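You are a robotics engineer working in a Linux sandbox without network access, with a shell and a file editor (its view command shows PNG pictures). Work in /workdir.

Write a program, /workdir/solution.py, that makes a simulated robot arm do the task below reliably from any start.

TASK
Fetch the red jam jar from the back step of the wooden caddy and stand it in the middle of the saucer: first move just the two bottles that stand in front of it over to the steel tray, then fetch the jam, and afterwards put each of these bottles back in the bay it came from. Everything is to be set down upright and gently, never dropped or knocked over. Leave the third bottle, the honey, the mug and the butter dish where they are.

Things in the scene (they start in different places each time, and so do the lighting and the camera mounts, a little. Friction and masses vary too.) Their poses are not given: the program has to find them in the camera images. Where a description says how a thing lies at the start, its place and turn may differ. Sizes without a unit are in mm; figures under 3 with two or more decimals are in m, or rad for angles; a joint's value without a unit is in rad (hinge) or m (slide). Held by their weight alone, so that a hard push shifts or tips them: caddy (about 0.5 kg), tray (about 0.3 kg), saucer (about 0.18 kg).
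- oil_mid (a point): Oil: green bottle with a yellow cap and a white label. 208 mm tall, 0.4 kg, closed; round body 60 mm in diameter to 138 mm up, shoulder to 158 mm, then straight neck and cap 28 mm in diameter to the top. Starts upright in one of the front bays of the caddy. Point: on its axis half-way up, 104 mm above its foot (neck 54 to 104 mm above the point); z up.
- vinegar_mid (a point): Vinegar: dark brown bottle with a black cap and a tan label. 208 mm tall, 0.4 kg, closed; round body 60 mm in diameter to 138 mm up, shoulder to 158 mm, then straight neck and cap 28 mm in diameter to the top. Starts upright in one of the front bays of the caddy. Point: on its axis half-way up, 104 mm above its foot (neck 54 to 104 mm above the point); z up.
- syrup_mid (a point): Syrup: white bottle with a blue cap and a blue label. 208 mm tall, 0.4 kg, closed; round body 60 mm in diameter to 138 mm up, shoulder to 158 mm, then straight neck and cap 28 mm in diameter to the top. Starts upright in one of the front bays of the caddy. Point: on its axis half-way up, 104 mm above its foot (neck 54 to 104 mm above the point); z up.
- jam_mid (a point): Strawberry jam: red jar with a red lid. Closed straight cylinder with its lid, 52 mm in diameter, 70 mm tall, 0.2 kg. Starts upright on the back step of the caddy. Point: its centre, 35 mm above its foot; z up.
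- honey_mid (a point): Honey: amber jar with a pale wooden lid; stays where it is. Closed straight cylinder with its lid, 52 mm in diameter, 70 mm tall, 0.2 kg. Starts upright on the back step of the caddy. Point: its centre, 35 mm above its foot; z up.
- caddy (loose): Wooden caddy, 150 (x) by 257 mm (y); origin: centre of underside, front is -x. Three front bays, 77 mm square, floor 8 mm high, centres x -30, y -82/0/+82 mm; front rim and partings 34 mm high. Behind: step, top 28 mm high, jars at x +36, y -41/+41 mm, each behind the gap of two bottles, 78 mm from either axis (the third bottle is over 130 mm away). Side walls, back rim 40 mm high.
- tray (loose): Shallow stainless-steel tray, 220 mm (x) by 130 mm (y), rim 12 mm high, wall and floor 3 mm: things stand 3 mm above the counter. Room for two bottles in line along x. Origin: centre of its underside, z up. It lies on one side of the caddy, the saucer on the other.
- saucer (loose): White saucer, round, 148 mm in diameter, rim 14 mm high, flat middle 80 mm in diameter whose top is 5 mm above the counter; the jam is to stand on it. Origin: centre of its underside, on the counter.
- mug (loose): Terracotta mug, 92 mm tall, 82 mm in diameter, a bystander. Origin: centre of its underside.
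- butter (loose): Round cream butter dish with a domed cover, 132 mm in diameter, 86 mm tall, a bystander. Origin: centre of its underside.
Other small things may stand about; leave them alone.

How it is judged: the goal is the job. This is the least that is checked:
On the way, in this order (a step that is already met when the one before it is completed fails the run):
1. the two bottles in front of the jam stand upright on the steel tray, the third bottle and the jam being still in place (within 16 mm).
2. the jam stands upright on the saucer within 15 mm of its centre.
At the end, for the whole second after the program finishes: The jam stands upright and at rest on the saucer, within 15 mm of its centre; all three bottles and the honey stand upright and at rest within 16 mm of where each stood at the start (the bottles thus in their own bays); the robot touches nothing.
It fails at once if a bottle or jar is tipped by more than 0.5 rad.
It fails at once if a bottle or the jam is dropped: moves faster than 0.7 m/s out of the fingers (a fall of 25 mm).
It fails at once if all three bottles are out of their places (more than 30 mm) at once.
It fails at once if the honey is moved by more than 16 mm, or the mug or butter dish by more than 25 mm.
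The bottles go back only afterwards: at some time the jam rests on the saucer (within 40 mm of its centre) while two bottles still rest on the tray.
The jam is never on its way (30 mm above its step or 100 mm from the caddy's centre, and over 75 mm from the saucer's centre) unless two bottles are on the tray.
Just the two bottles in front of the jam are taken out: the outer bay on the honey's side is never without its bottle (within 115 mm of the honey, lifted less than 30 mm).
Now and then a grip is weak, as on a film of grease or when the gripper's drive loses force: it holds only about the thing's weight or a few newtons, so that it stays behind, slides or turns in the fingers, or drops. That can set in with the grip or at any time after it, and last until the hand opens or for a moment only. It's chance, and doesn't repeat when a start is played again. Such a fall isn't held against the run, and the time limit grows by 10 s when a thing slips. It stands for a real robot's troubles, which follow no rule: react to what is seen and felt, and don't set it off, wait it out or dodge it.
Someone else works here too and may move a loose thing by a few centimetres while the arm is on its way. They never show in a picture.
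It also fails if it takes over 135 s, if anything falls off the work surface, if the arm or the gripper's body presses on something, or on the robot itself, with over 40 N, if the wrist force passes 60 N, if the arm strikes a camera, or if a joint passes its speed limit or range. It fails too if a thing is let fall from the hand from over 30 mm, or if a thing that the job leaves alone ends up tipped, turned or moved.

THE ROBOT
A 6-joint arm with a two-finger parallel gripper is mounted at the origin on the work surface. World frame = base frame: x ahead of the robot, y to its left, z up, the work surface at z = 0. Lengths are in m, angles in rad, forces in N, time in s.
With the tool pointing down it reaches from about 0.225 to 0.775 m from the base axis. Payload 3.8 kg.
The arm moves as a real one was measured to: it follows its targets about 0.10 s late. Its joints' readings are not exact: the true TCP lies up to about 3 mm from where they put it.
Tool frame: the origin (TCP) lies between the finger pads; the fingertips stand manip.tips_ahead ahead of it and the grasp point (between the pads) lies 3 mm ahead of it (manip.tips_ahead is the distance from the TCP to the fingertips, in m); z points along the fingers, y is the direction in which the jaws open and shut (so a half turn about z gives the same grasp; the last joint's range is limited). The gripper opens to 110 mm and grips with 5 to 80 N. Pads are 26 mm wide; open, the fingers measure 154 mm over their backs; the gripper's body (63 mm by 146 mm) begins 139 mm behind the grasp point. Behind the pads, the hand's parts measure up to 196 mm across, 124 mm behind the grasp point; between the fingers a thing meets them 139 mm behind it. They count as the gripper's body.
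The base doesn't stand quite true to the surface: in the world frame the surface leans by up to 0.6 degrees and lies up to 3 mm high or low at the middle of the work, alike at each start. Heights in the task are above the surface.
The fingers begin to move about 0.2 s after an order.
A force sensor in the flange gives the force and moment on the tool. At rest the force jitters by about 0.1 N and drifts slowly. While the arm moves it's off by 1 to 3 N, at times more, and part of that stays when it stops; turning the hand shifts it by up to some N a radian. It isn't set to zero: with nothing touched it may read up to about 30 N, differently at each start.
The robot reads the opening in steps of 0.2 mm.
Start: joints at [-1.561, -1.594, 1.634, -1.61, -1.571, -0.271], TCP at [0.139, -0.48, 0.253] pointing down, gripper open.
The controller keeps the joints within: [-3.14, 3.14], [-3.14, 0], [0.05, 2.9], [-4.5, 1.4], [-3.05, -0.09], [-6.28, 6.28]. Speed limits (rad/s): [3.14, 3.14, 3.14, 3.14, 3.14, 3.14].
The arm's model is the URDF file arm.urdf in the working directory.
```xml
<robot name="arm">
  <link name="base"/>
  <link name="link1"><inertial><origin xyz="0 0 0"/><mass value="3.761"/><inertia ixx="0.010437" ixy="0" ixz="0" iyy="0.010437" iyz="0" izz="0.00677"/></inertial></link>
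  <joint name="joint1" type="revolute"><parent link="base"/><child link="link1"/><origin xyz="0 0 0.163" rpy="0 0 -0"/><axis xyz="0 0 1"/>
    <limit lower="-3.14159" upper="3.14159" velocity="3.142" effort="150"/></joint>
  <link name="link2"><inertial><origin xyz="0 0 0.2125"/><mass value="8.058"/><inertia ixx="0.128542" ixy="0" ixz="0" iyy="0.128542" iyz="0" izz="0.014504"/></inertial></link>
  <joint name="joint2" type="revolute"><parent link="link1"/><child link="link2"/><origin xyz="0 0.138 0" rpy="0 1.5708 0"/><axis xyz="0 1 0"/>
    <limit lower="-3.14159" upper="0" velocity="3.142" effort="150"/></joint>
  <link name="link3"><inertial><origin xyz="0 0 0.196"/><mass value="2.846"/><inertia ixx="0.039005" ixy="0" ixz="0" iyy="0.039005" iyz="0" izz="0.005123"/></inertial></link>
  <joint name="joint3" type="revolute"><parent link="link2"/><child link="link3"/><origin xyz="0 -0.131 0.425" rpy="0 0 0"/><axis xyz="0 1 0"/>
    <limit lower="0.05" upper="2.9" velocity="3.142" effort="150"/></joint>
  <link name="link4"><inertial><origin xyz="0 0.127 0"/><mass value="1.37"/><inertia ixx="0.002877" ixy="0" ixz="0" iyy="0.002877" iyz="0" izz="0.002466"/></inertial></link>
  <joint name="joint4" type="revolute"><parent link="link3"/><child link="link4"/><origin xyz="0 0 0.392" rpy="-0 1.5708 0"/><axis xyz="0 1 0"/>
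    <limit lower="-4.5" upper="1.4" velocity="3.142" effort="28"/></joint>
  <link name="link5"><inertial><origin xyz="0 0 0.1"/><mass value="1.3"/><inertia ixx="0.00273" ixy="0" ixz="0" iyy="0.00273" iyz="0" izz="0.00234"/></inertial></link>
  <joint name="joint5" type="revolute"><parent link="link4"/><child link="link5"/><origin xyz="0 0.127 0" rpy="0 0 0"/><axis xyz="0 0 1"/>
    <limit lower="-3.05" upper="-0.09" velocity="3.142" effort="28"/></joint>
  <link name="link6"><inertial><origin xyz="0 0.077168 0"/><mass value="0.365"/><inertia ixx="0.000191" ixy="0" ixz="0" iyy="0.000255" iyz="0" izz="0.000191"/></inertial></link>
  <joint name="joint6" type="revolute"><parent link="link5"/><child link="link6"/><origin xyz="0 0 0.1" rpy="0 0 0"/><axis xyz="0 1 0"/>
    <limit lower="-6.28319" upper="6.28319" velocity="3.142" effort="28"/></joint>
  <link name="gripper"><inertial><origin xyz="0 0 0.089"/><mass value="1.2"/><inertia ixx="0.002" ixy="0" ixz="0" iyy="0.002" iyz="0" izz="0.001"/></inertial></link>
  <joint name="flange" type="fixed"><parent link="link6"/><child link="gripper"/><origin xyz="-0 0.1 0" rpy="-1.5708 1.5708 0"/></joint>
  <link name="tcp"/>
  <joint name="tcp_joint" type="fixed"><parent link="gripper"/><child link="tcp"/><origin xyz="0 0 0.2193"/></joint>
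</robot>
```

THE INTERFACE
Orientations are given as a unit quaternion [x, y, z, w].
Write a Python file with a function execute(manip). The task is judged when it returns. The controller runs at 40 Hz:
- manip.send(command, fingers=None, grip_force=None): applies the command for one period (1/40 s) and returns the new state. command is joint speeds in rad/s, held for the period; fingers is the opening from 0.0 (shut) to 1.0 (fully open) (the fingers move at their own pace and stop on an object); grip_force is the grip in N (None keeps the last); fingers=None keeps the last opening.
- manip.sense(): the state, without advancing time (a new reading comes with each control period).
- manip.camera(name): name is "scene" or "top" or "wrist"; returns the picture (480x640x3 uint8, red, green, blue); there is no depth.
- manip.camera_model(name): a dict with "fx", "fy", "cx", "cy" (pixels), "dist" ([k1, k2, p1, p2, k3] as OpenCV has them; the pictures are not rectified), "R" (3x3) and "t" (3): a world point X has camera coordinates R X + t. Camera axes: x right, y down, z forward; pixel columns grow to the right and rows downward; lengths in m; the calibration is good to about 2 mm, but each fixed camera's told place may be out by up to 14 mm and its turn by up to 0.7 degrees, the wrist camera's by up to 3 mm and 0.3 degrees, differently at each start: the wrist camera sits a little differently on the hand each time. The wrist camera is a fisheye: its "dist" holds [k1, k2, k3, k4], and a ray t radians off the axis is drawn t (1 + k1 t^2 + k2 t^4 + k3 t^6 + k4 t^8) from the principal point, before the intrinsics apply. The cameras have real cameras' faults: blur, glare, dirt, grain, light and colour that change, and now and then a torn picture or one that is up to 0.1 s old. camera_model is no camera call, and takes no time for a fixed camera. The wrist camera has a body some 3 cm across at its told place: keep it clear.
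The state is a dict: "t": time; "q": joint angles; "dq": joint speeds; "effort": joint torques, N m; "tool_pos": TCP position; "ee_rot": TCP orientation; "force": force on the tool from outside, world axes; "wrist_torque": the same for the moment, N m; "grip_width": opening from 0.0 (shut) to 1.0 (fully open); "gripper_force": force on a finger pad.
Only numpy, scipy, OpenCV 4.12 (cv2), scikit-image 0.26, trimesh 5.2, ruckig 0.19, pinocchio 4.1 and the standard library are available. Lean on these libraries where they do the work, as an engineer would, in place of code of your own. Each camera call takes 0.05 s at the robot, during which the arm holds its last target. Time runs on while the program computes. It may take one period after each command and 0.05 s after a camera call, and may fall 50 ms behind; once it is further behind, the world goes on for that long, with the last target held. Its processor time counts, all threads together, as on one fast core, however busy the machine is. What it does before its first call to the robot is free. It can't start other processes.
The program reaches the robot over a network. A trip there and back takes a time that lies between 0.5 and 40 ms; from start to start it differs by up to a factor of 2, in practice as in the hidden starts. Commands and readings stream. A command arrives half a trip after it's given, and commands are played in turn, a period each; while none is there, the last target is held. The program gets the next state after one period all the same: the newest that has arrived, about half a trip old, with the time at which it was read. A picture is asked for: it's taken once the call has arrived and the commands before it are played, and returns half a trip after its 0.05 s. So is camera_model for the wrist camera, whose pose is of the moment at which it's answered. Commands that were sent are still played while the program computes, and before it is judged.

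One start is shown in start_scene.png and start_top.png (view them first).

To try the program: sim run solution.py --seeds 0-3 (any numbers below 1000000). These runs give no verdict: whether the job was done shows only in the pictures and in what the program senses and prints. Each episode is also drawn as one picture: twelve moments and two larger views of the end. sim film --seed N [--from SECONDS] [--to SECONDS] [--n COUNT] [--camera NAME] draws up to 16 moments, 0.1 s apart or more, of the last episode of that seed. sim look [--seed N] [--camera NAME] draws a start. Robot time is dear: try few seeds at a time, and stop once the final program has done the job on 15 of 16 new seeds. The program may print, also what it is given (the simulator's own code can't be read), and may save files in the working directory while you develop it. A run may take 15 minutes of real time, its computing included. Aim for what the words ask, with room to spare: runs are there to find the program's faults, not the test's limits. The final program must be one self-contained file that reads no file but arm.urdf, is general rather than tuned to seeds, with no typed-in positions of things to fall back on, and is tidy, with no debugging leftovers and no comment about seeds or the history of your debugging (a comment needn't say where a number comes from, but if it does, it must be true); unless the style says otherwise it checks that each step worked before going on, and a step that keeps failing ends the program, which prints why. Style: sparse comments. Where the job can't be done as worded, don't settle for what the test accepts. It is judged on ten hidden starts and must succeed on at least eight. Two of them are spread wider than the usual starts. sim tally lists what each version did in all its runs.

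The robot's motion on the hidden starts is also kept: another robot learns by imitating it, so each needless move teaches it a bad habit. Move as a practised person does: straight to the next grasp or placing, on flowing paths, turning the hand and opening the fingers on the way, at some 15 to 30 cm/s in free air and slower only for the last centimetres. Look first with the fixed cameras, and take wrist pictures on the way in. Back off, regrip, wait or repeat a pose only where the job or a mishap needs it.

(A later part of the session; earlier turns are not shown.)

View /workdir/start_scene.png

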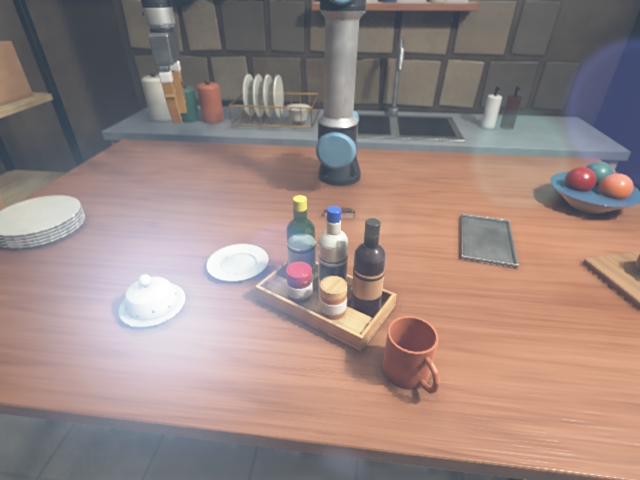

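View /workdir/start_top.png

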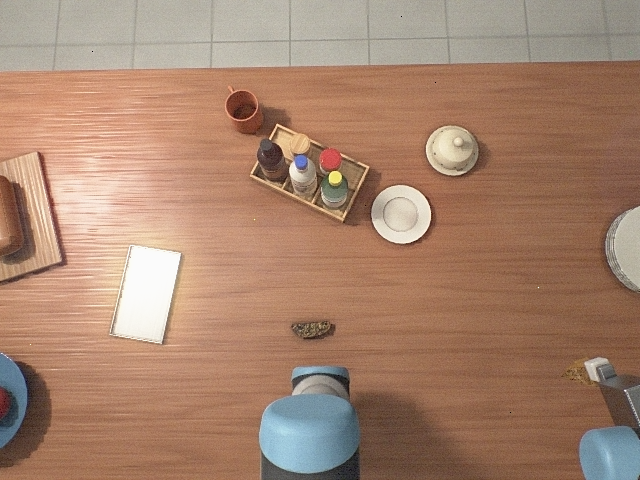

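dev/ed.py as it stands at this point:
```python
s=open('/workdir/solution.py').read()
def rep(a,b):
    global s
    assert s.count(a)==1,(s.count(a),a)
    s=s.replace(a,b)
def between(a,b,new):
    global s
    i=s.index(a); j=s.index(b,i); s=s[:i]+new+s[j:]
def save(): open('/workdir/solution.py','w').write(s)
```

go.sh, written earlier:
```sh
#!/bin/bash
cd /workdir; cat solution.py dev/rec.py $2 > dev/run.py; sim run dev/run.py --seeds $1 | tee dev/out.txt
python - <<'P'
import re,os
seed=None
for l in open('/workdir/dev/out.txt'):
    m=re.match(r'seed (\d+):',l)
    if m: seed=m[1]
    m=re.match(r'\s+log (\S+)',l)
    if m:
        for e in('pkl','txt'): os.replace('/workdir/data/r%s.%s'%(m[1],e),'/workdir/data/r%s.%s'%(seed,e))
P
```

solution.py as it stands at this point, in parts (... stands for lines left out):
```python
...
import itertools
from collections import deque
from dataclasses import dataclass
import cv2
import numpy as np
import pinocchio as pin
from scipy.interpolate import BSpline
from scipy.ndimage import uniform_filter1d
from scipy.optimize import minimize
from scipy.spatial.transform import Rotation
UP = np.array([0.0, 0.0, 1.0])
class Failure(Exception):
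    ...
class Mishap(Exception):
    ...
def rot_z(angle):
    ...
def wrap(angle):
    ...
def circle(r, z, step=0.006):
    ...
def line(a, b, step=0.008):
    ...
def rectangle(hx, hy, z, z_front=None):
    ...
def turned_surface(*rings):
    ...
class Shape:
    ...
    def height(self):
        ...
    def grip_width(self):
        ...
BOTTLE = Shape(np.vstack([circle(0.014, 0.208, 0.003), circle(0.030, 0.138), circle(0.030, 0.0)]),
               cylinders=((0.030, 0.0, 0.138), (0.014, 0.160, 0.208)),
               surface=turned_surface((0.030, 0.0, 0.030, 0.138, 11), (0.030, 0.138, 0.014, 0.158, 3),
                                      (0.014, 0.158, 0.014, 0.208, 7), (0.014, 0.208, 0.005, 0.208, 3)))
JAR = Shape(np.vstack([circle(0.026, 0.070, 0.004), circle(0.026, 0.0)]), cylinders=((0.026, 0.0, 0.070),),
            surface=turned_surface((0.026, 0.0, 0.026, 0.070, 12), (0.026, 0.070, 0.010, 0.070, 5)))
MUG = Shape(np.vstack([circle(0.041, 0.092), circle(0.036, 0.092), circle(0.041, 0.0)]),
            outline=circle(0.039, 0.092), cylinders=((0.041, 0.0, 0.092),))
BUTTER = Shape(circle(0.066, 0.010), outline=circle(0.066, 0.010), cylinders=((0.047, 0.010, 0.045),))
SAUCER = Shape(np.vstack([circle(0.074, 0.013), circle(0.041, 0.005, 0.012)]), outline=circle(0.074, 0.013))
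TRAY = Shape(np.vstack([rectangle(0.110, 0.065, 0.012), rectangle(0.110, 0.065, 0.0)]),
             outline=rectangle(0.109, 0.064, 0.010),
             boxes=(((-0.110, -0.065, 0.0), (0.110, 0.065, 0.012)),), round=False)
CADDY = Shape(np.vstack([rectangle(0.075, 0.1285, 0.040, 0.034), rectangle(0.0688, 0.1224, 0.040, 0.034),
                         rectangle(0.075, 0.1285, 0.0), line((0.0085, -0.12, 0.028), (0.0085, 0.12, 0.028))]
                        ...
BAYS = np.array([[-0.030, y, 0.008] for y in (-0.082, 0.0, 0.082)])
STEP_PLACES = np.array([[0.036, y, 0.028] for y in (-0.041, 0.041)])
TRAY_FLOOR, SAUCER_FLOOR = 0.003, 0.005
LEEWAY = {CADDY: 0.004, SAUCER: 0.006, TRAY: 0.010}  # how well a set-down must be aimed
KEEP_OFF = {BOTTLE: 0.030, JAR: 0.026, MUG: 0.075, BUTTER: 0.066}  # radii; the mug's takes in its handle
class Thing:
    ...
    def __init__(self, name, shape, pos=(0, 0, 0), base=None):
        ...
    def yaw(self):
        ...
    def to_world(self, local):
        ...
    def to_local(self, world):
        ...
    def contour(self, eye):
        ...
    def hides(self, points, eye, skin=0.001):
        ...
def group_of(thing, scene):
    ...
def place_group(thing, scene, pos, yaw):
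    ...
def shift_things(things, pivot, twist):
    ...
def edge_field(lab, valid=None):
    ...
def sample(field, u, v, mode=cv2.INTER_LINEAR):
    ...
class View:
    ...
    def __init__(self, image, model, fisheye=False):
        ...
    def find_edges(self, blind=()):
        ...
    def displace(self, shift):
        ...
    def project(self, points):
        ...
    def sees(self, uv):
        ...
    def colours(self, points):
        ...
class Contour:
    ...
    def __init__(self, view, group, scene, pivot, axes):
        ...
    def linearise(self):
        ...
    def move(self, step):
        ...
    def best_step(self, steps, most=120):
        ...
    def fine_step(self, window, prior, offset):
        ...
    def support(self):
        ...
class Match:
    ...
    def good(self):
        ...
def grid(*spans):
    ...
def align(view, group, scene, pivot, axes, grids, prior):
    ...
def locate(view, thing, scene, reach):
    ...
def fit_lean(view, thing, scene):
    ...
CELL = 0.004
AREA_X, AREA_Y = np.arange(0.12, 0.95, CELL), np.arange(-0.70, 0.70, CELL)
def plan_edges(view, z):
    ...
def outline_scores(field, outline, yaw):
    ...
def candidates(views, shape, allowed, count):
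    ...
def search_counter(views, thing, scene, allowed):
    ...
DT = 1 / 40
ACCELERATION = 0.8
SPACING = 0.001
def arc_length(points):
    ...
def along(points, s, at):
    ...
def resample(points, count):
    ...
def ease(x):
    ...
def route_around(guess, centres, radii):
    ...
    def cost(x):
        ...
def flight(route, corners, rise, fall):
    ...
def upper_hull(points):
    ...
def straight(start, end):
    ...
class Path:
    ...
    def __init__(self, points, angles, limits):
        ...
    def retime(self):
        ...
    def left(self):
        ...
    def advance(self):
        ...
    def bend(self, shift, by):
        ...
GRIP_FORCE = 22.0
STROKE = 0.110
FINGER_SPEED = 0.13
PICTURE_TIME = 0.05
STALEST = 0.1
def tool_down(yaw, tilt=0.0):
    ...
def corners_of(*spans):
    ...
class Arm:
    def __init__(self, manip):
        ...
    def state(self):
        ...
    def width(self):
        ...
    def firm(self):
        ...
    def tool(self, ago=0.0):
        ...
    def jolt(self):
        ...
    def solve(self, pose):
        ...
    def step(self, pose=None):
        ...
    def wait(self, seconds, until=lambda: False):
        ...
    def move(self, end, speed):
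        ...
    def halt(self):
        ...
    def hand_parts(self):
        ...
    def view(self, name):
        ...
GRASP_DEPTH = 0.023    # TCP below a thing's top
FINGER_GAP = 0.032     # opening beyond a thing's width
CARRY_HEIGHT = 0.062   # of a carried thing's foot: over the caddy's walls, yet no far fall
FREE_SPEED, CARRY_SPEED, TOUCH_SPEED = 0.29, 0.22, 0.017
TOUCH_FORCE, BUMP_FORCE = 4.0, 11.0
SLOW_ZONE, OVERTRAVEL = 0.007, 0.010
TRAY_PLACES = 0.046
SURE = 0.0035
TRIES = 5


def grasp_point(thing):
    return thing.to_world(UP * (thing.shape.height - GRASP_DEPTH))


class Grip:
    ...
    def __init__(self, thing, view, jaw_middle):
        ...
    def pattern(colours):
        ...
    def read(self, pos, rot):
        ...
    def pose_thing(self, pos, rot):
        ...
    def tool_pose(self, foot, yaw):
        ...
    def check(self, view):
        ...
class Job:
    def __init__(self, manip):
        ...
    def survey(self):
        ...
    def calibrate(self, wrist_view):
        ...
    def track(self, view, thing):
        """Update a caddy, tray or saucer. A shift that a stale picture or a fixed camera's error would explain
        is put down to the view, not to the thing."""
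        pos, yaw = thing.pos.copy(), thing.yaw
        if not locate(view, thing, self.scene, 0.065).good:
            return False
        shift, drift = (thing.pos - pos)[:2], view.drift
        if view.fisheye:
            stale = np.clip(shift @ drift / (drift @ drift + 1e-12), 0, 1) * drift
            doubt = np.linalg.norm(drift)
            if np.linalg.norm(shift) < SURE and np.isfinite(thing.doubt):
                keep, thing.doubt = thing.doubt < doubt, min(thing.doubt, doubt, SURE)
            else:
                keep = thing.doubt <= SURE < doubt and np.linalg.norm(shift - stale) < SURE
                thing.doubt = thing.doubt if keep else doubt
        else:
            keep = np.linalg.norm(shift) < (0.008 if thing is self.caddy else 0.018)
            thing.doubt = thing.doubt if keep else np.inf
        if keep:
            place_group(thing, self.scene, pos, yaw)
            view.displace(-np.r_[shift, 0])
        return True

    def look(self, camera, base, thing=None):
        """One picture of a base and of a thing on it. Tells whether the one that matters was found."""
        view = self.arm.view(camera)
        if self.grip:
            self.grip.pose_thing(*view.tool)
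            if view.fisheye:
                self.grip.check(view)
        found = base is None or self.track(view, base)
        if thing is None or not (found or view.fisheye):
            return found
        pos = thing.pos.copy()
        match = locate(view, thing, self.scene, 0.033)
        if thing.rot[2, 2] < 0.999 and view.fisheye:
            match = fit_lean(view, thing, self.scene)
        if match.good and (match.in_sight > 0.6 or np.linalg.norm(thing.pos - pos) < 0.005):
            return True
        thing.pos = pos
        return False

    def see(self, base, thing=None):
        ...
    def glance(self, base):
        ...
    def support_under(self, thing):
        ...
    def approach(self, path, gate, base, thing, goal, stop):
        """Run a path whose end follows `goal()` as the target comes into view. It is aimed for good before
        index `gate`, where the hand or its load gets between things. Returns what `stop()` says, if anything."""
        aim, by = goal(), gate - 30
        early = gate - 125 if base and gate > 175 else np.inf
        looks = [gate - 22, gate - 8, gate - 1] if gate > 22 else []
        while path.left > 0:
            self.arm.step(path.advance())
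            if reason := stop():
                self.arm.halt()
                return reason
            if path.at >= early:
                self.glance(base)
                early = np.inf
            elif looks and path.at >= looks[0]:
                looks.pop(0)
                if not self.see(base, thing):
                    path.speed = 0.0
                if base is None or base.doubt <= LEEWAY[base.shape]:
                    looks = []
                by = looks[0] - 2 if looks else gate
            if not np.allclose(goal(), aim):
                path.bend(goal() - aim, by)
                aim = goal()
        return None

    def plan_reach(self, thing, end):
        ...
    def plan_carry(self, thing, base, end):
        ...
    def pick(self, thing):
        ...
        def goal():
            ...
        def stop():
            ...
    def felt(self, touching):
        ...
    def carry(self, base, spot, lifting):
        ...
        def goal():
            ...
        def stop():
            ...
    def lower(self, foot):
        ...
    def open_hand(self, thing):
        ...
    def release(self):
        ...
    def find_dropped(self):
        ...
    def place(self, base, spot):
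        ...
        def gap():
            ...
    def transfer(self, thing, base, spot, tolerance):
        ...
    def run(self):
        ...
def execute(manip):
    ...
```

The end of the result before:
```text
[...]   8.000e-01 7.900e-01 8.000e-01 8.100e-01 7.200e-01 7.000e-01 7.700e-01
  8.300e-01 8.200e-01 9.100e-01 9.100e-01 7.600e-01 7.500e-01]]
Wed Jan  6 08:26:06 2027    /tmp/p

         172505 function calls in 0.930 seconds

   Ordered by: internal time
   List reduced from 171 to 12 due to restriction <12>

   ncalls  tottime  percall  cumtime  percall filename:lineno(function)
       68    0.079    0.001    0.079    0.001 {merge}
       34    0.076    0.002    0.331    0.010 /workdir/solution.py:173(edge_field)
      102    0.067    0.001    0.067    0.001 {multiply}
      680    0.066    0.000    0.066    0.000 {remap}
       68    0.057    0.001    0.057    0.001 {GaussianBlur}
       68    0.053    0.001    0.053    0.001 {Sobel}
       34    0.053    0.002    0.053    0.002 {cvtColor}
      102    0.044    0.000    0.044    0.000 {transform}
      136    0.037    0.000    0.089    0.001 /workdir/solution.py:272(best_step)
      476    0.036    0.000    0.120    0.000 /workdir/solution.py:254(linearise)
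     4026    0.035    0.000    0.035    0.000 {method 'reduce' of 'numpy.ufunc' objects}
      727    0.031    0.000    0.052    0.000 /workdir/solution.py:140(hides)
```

```bash
cd /workdir; cat > dev/sum.sh <<'E'
for s in "$@"; do echo "== $s"; grep -E "SLID|BAD|carry [^t]|lower|find_dropped|track moved \[ *-?([6-9]|[1-9][0-9])\.|track moved \[[^]]* -?([6-9]|[1-9][0-9])\." /workdir/data/r$s.txt; grep ERR /workdir/data/r$s.txt | sed 's/.*ERR//' | tr -d '\n'; echo
python - <<P
import pickle,numpy as np
L=pickle.load(open('/workdir/data/r$s.pkl','rb'));S=L['states']
print('holds',[(round(a['t'],2),round(b['t']-a['t'],2)) for a,b in zip(S,S[1:]) if b['t']-a['t']>.04 and b['cmd'] is not None],'pics',len(L['pics']))
d=[(round(b['t'],2),round(b['gripper_force'],1),round(b['grip_width']*110)) for i,b in enumerate(S) if i>14 and b['gripper_force']<21.4 and max(a['gripper_force'] for a in S[i-14:i])>21.9 and all((a.get('fingers') or 0)<.22 for a in S[i-12:i+1])]
if d: print('dips',d[::2])
P
done
E
dev/go.sh 4-7 | grep -v -E "log|drawn|printed"; bash dev/sum.sh 4 5 6 7
```

```text
seed 4: ran (42.31 s, 1.36 s of it while the program computed)
  peaks (forces smoothed over 0.04 s; joint_speed as a share of its limit): {'wrist_N': 9.63, 'joint_speed': 0.38}
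    Done: the jam is on the saucer and the bottles are back in their bays.
seed 5: ran (41.61 s, 0.88 s of it while the program computed)
  peaks (forces smoothed over 0.04 s; joint_speed as a share of its limit): {'wrist_N': 9.66, 'joint_speed': 0.35}
    Done: the jam is on the saucer and the bottles are back in their bays.
seed 6: ran (39.85 s, 1.17 s of it while the program computed)
  peaks (forces smoothed over 0.04 s; joint_speed as a share of its limit): {'wrist_N': 8.33, 'joint_speed': 0.38}
    Done: the jam is on the saucer and the bottles are back in their bays.
seed 7: ran (38.41 s, 0.8 s of it while the program computed)
  peaks (forces smoothed over 0.04 s; joint_speed as a share of its limit): {'wrist_N': 14.55, 'joint_speed': 0.41}
    Done: the jam is on the saucer and the bottles are back in their bays.
4 run
== 4
3.32      track moved [10.3 -1.7] doubt 28.5 drift 28.5
 [-0.1  0.9] [-0.3 -0.7] [ 1.  -4.3] [-1.3 -1.4] [-0.3 -0.2]
holds [(0.12, 1.12), (3.83, 0.11), (11.15, 0.07), (12.43, 0.08)] pics 51
== 5
7.77      track moved [-6.5 -2.9] doubt 0.1 drift 0.1
8.68      track moved [6.3 2.6] doubt 0.2 drift 0.2
30.27      track moved [  5.8 -19.7] doubt 21.6 drift 21.6
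31.13      track moved [-4.7 13.2] doubt 4.1 drift 4.1
 [-6.3 -4.6] [-1.3  2.2] [-0.2 -1.5] [0.2 2. ] [-1.4  1. ]
holds [(0.12, 0.76), (28.59, 0.07)] pics 51
== 6
5.16    wrist bottle [676.7  62.5] -0.478 d [0. 0.] sc 0.51 vis 0.06 sg 5.5 [-30.  82.] BAD
5.16    wrist jar [678.8 -77.1] -0.478 d [0. 0.] sc 0.33 vis 1.00 sg 1.4 [ 36. -41.] BAD
 [-0.1  0.1] [-0.   0.4] [0.4 0.9] [-0.6  0. ] [-2.6  1.1]
holds [(0.11, 1.06)] pics 48
== 7
4.78    wrist bottle [467.9 -42.3] -0.082 d [0. 0.] sc 0.32 vis 0.18 sg 3.6 [-30. -82.] BAD
 [ 0.7 -0.7] [-0.7  1.4] [-0.1 -3. ] [-0.1  0.1] [ 1.6 -0.4]
holds [(0.12, 0.72)] pics 49
```

```bash
cd /workdir; awk '$1>6 && $1<10 || $1>28 && $1<32.5' data/r5.txt; python dev/plot.py 5; python dev/show.py 5 7.0 7.77 8.68 30.27 30.9 31.13; ls -t pics | head -4
```

View /workdir/dev/z.png

View /workdir/dev/p.png

```text
6.95    wrist tray [416.9 331.2] 0.075 d [-5.5  4.2] sc 0.69 vis 0.79 sg 2.1  
6.95      track moved [-5.5  4.2] doubt 21.7 drift 21.7
7.56    wrist tray [421.  326.7] 0.050 d [ 4.1 -4.5] sc 0.87 vis 0.85 sg 1.1  
7.56      track moved [ 4.1 -4.5] doubt 16.9 drift 16.9
7.77    wrist tray [414.5 323.8] 0.094 d [-6.5 -2.9] sc 0.78 vis 0.85 sg 1.2  
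7.77      track moved [-6.5 -2.9] doubt 0.1 drift 0.1
8.62 carry touch tray [-0.1  0.  -1.8]
8.68    wrist tray [420.7 326.5] 0.053 d [6.3 2.6] sc 0.88 vis 0.80 sg 1.1  
8.68      track moved [6.3 2.6] doubt 0.2 drift 0.2
9.09    wrist tray [420.8 326.6] 0.055 d [0.1 0.1] sc 0.80 vis 0.86 sg 0.6  
9.09      track moved [0.1 0.1] doubt 0.0 drift 0.0
9.09    wrist bottle [368.8 319.1] 0.001 d [-0.1 -0.6] sc 0.66 vis 0.95 sg 1.3 [-52.3  -4.6] 
9.09 transfer bottle tray ERR [-6.3 -4.6]
28.16    wrist tray [422.5 328.2] 0.040 d [1.1 1.6] sc 0.63 vis 0.94 sg 0.5  
28.16      track moved [0. 0.] doubt 0.0 drift 0.2
28.16    wrist bottle [465.7 328. ] -0.005 d [ 0.  -0.7] sc 0.65 vis 0.94 sg 1.1 [44.3  0.8] 
28.59    wrist tray [422.4 326.6] 0.007 d [ 0.9 -0. ] sc 0.63 vis 0.95 sg 0.7  
28.59      track moved [0. 0.] doubt 0.0 drift 0.1
28.59 pick bottle 25.5
30.27    wrist caddy [665.5  -6.7] -0.343 d [  5.8 -19.7] sc 0.76 vis 1.00 sg 0.6  
30.27      track moved [  5.8 -19.7] doubt 21.6 drift 21.6
30.93    wrist caddy [664.6  -2.1] -0.341 d [-0.9  4.7] sc 0.73 vis 0.89 sg 0.6  
30.93      track moved [-0.9  4.7] doubt 19.2 drift 19.2
31.13    wrist caddy [659.9  11.1] -0.347 d [-4.7 13.2] sc 0.74 vis 0.82 sg 0.6  
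31.13      track moved [-4.7 13.2] doubt 4.1 drift 4.1
31.44    wrist caddy [659.7  11.2] -0.348 d [-0.2  0.1] sc 0.75 vis 0.83 sg 0.6  
31.44      track moved [0. 0.] doubt 3.5 drift 6.0
32.09 carry touch caddy [-0.1  0.   1.8]
32.15    wrist caddy [659.3  11.2] -0.345 d [-0.6  0.1] sc 0.75 vis 0.82 sg 0.6  
32.15      track moved [-0.6  0.1] doubt 0.2 drift 0.2
film_34_7.png
film_34_6.png
film_34_5.png
film_34_4.png
```

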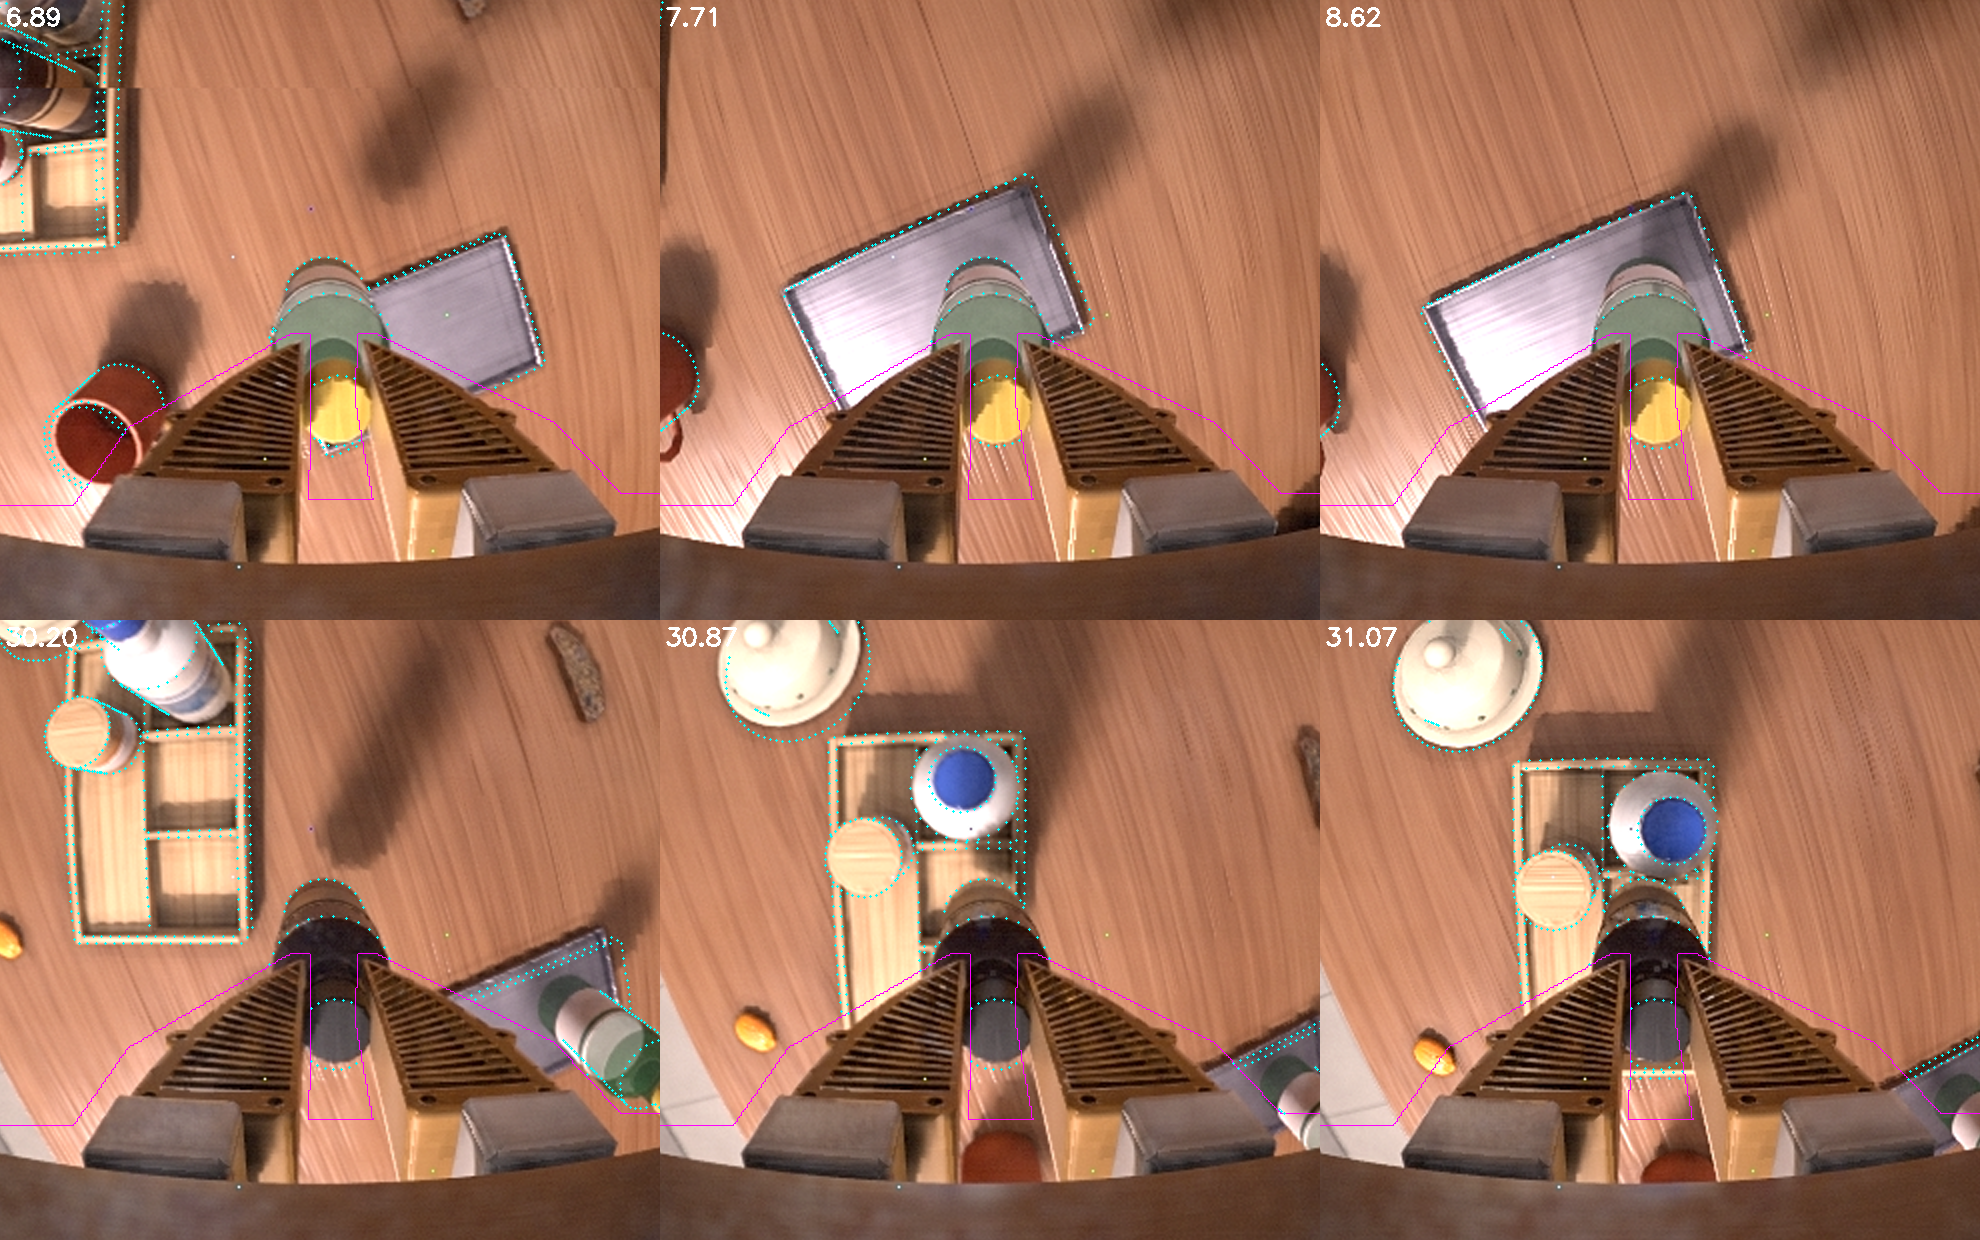

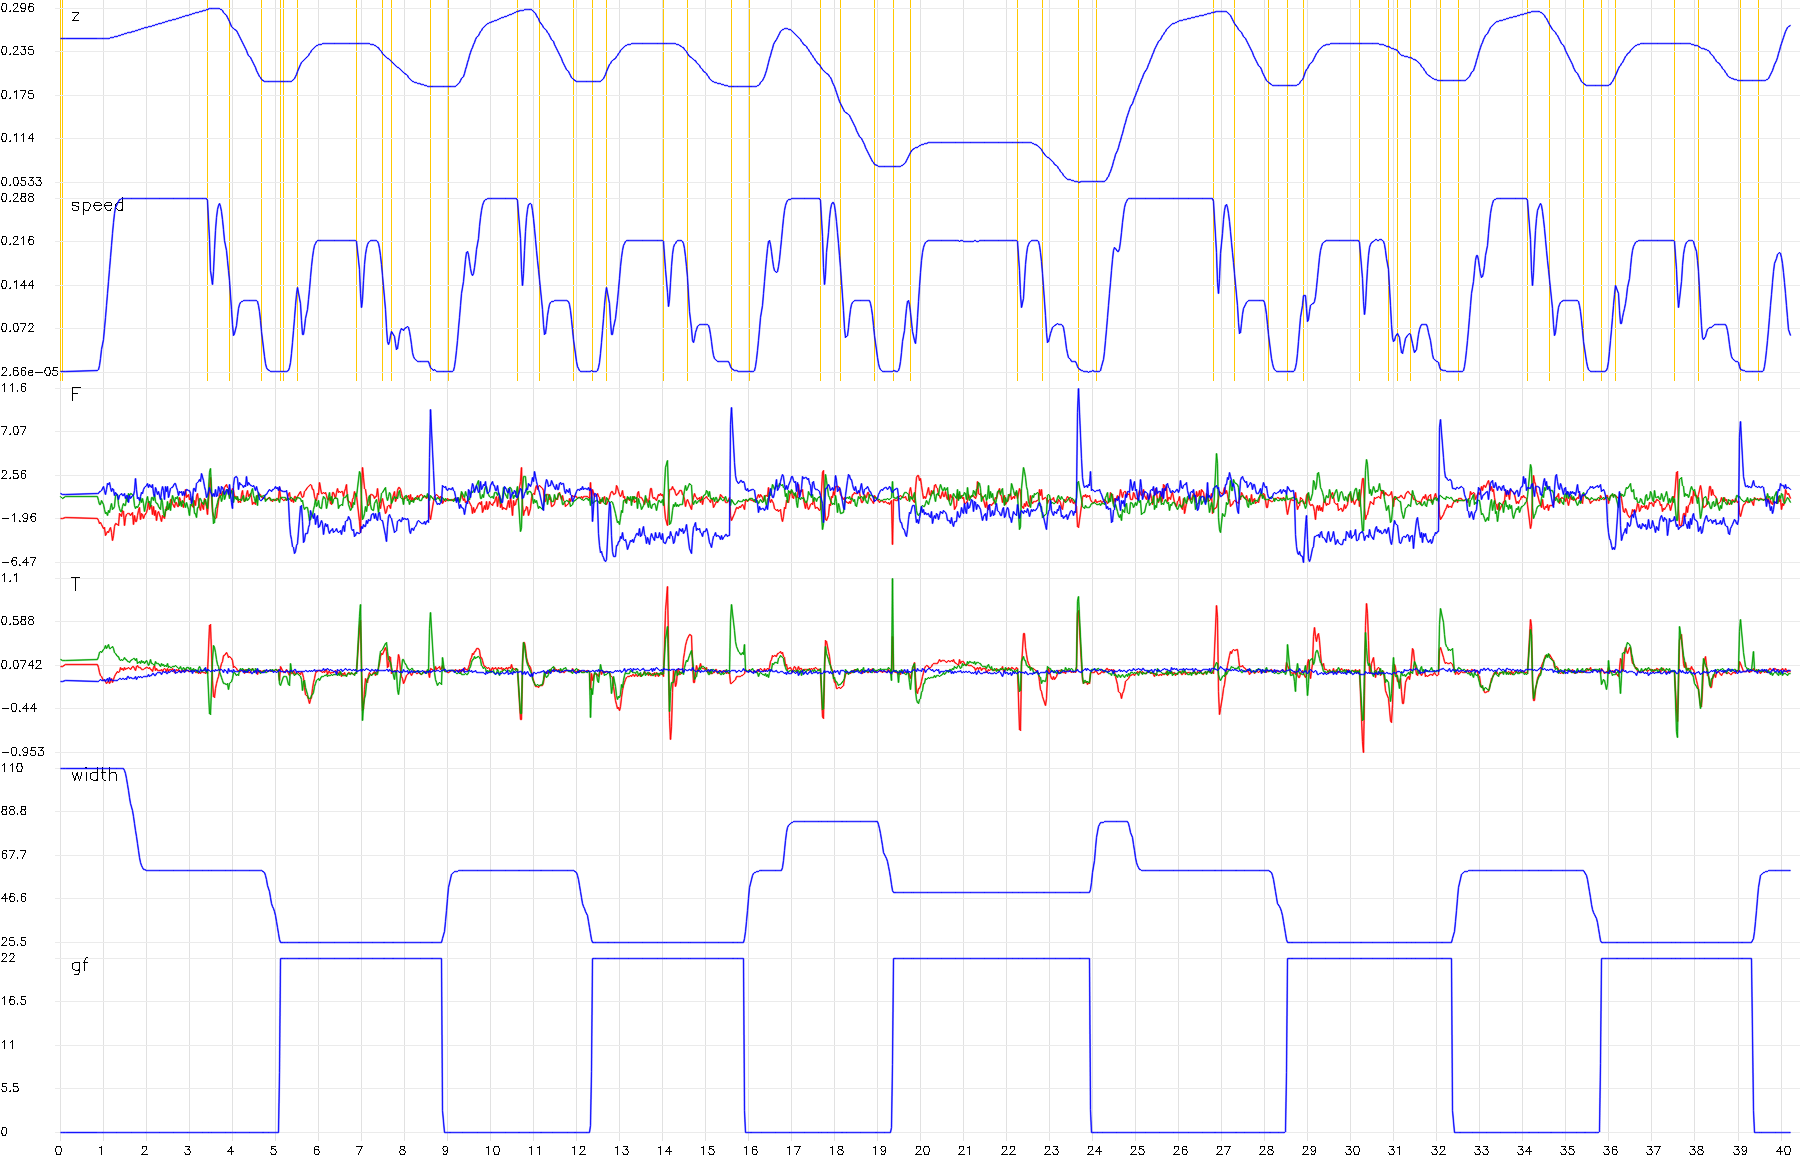

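```bash
cd /workdir/dev; python - <<'E'
from ed import *
between("        shift, drift = (thing.pos","    def look(self",'''        shift, drift = thing.pos - pos, np.r_[view.drift, 0]
        doubt = np.linalg.norm(drift) if view.fisheye else np.inf
        if not view.fisheye:
            error = shift * (np.linalg.norm(shift) < (0.008 if thing is self.caddy else 0.018))
        elif doubt > max(thing.doubt, 0.002):
            error = np.clip(shift @ drift / doubt ** 2, 0, 1) * drift
            if np.linalg.norm(shift - error) < 0.003 + 0.2 * doubt:
                error = shift
        else:
            error = np.zeros(3)
        if np.array_equal(error, shift):
            place_group(thing, self.scene, pos, yaw)
        else:
            place_group(thing, self.scene, thing.pos - error, thing.yaw)
            thing.doubt = doubt
        view.displace(-error)
        return True

''')
rep("SURE = 0.0035\n","")
rep("[gate - 22, gate - 8, gate - 1] if gate > 22","[gate - 17, gate - 7, gate - 1] if gate > 17")
save()
E
cd ..; dev/go.sh 8-15 | grep -v -E "log|drawn|printed"; bash dev/sum.sh 8 9 10 11 12 13 14 15
```

```text
seed 8: ran (44.39 s, 1.02 s of it while the program computed)
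  peaks (forces smoothed over 0.04 s; joint_speed as a share of its limit): {'wrist_N': 12.98, 'joint_speed': 0.3}; upsets: ['tray was moved 16 mm at 8.6 s']
    Done: the jam is on the saucer and the bottles are back in their bays.
seed 9: ran (40.8 s, 0.72 s of it while the program computed)
  peaks (forces smoothed over 0.04 s; joint_speed as a share of its limit): {'wrist_N': 9.68, 'joint_speed': 0.41}; upsets: ['tray was moved 22 mm at 7.3 s']
    Done: the jam is on the saucer and the bottles are back in their bays.
seed 10: ran (42.65 s, 1.19 s of it while the program computed)
  peaks (forces smoothed over 0.04 s; joint_speed as a share of its limit): {'wrist_N': 9.29, 'joint_speed': 0.38}
    Done: the jam is on the saucer and the bottles are back in their bays.
seed 11: ran (40.64 s, 1.07 s of it while the program computed)
  peaks (forces smoothed over 0.04 s; joint_speed as a share of its limit): {'wrist_N': 12.74, 'joint_speed': 0.39}
    Done: the jam is on the saucer and the bottles are back in their bays.
seed 12: ran (38.34 s, 1.02 s of it while the program computed)
  peaks (forces smoothed over 0.04 s; joint_speed as a share of its limit): {'wrist_N': 11.66, 'joint_speed': 0.28}
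    Done: the jam is on the saucer and the bottles are back in their bays.
seed 13: ran (40.37 s, 0.81 s of it while the program computed)
  peaks (forces smoothed over 0.04 s; joint_speed as a share of its limit): {'wrist_N': 10.41, 'joint_speed': 0.42}; upsets: ['tray was moved 32 mm at 7.2 s']
    Done: the jam is on the saucer and the bottles are back in their bays.
seed 14: ran (42.41 s, 0.99 s of it while the program computed)
  peaks (forces smoothed over 0.04 s; joint_speed as a share of its limit): {'wrist_N': 9.03, 'joint_speed': 0.42}
    Done: the jam is on the saucer and the bottles are back in their bays.
seed 15: ran (37.68 s, 1.44 s of it while the program computed)
  peaks (forces smoothed over 0.04 s; joint_speed as a share of its limit): {'wrist_N': 10.37, 'joint_speed': 0.4}
    Done: the jam is on the saucer and the bottles are back in their bays.
8 run
== 8
3.48      track moved [-6.6  6.6] doubt 28.5 drift 28.5
5.23    wrist bottle [574.1 167.7] -0.024 d [0. 0.] sc 0.40 vis 0.12 sg 5.0 [-30.  82.] BAD
9.01      track moved [ 9.3 13.1] doubt 0.3 drift 0.3
23.55      track moved [-12.7   6.5] doubt 21.7 drift 21.7
24.23      track moved [ 8.7 -5.2] doubt 13.9 drift 13.9
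 [0.2 0.5] [-1.5 -0.2] [-0.3  3.4] [0.9 1.5] [-1.6 -0.1]
holds [(0.11, 0.98)] pics 53
== 9
7.78      track moved [-19.1 -10.6] doubt 0.3 drift 0.3
 [-0.6  0.7] [-0.5 -0.4] [ 0.2 -2.1] [0.1 3. ] [-1.8  0.8]
holds [(0.11, 0.7)] pics 53
== 10
3.59      track moved [-4.5 -8.4] doubt 28.5 drift 28.5
5.41    wrist bottle [635.8 -79. ] -0.171 d [0. 0.] sc 0.52 vis 0.20 sg 3.2 [-30. -82.] BAD
23.38      track moved [ 1.1 -6.2] doubt 13.4 drift 13.4
 [0.8 0.3] [-1.2 -0. ] [ 0.3 -3.8] [0.9 1. ] [ 1.9 -0.9]
holds [(0.12, 1.07), (4.92, 0.08), (36.67, 0.08)] pics 51
== 11
3.04      track moved [9.2 1.8] doubt 28.3 drift 28.3
 [-0.6 -1.1] [-2.9 -2.4] [-1.2 -2. ] [-2.2  4.3] [-3.   1.6]
holds [(0.12, 1.03)] pics 51
== 12
3.71      track moved [-2.4 -6.3] doubt 28.6 drift 28.6
6.88      track moved [-12.6   7.9] doubt 21.7 drift 21.7
7.58      track moved [ 6.2 -6.7] doubt 12.2 drift 12.2
13.37      track moved [24.9 -6.7] doubt inf drift 21.7
13.93      track moved [-23.2   9.2] doubt 11.7 drift 11.7
 [-0.  -0.1] [ 1.1 -0.6] [0.2 0.7] [-1.2  1.9] [1.1 1.1]
holds [(0.12, 0.98), (4.22, 0.09)] pics 52
== 13
3.33      track moved [7.5 5.4] doubt 28.3 drift 28.3
3.92      track moved [ -8.9 -11.7] doubt 10.1 drift 10.1
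5.38    wrist bottle [568.7 -46.2] 0.382 d [0. 0.] sc 0.14 vis 0.20 sg 5.7 [-30. -82.] BAD
7.28      track moved [-20.5 -26.9] doubt 21.7 drift 21.7
21.39      track moved [-8.1 -5.6] doubt 21.7 drift 21.7
22.05      track moved [6.9 6.6] doubt 12.7 drift 12.7
 [ 0.2 -0.5] [-1.7 -0.7] [ 0.2 -1.1] [-0.9  0.1] [ 1.5 -0.8]
holds [(0.12, 0.75)] pics 52
== 14
3.49      track moved [  3.1 -15.1] doubt 28.4 drift 28.4
5.26    wrist bottle [565.1 -62.3] 0.340 d [0. 0.] sc 0.18 vis 0.14 sg 6.1 [-30. -82.] BAD
 [0.3 1.1] [-1.3  0. ] [ 0.  -1.8] [-1.3  1.2] [ 0.4 -2. ]
holds [(0.11, 0.95)] pics 51
== 15
3.67      track moved [-6.3 -6.3] doubt 28.6 drift 28.6
5.43    wrist bottle [ 548.1 -103.9] -0.195 d [0. 0.] sc 0.44 vis 0.15 sg 6.3 [-30. -82.] BAD
7.52      track moved [ 2.2 -7.5] doubt 12.7 drift 12.7
20.65      track moved [-2.8 -8.5] doubt 12.5 drift 12.5
20.91      track moved [3.8 6.5] doubt 5.9 drift 5.9
 [ 4.3 -1.3] [-2.5 -2.7] [ 0.2 -1.2] [-0.4  0.3] [ 3.2 -0.4]
holds [(0.11, 1.36), (12.04, 0.07)] pics 51
```

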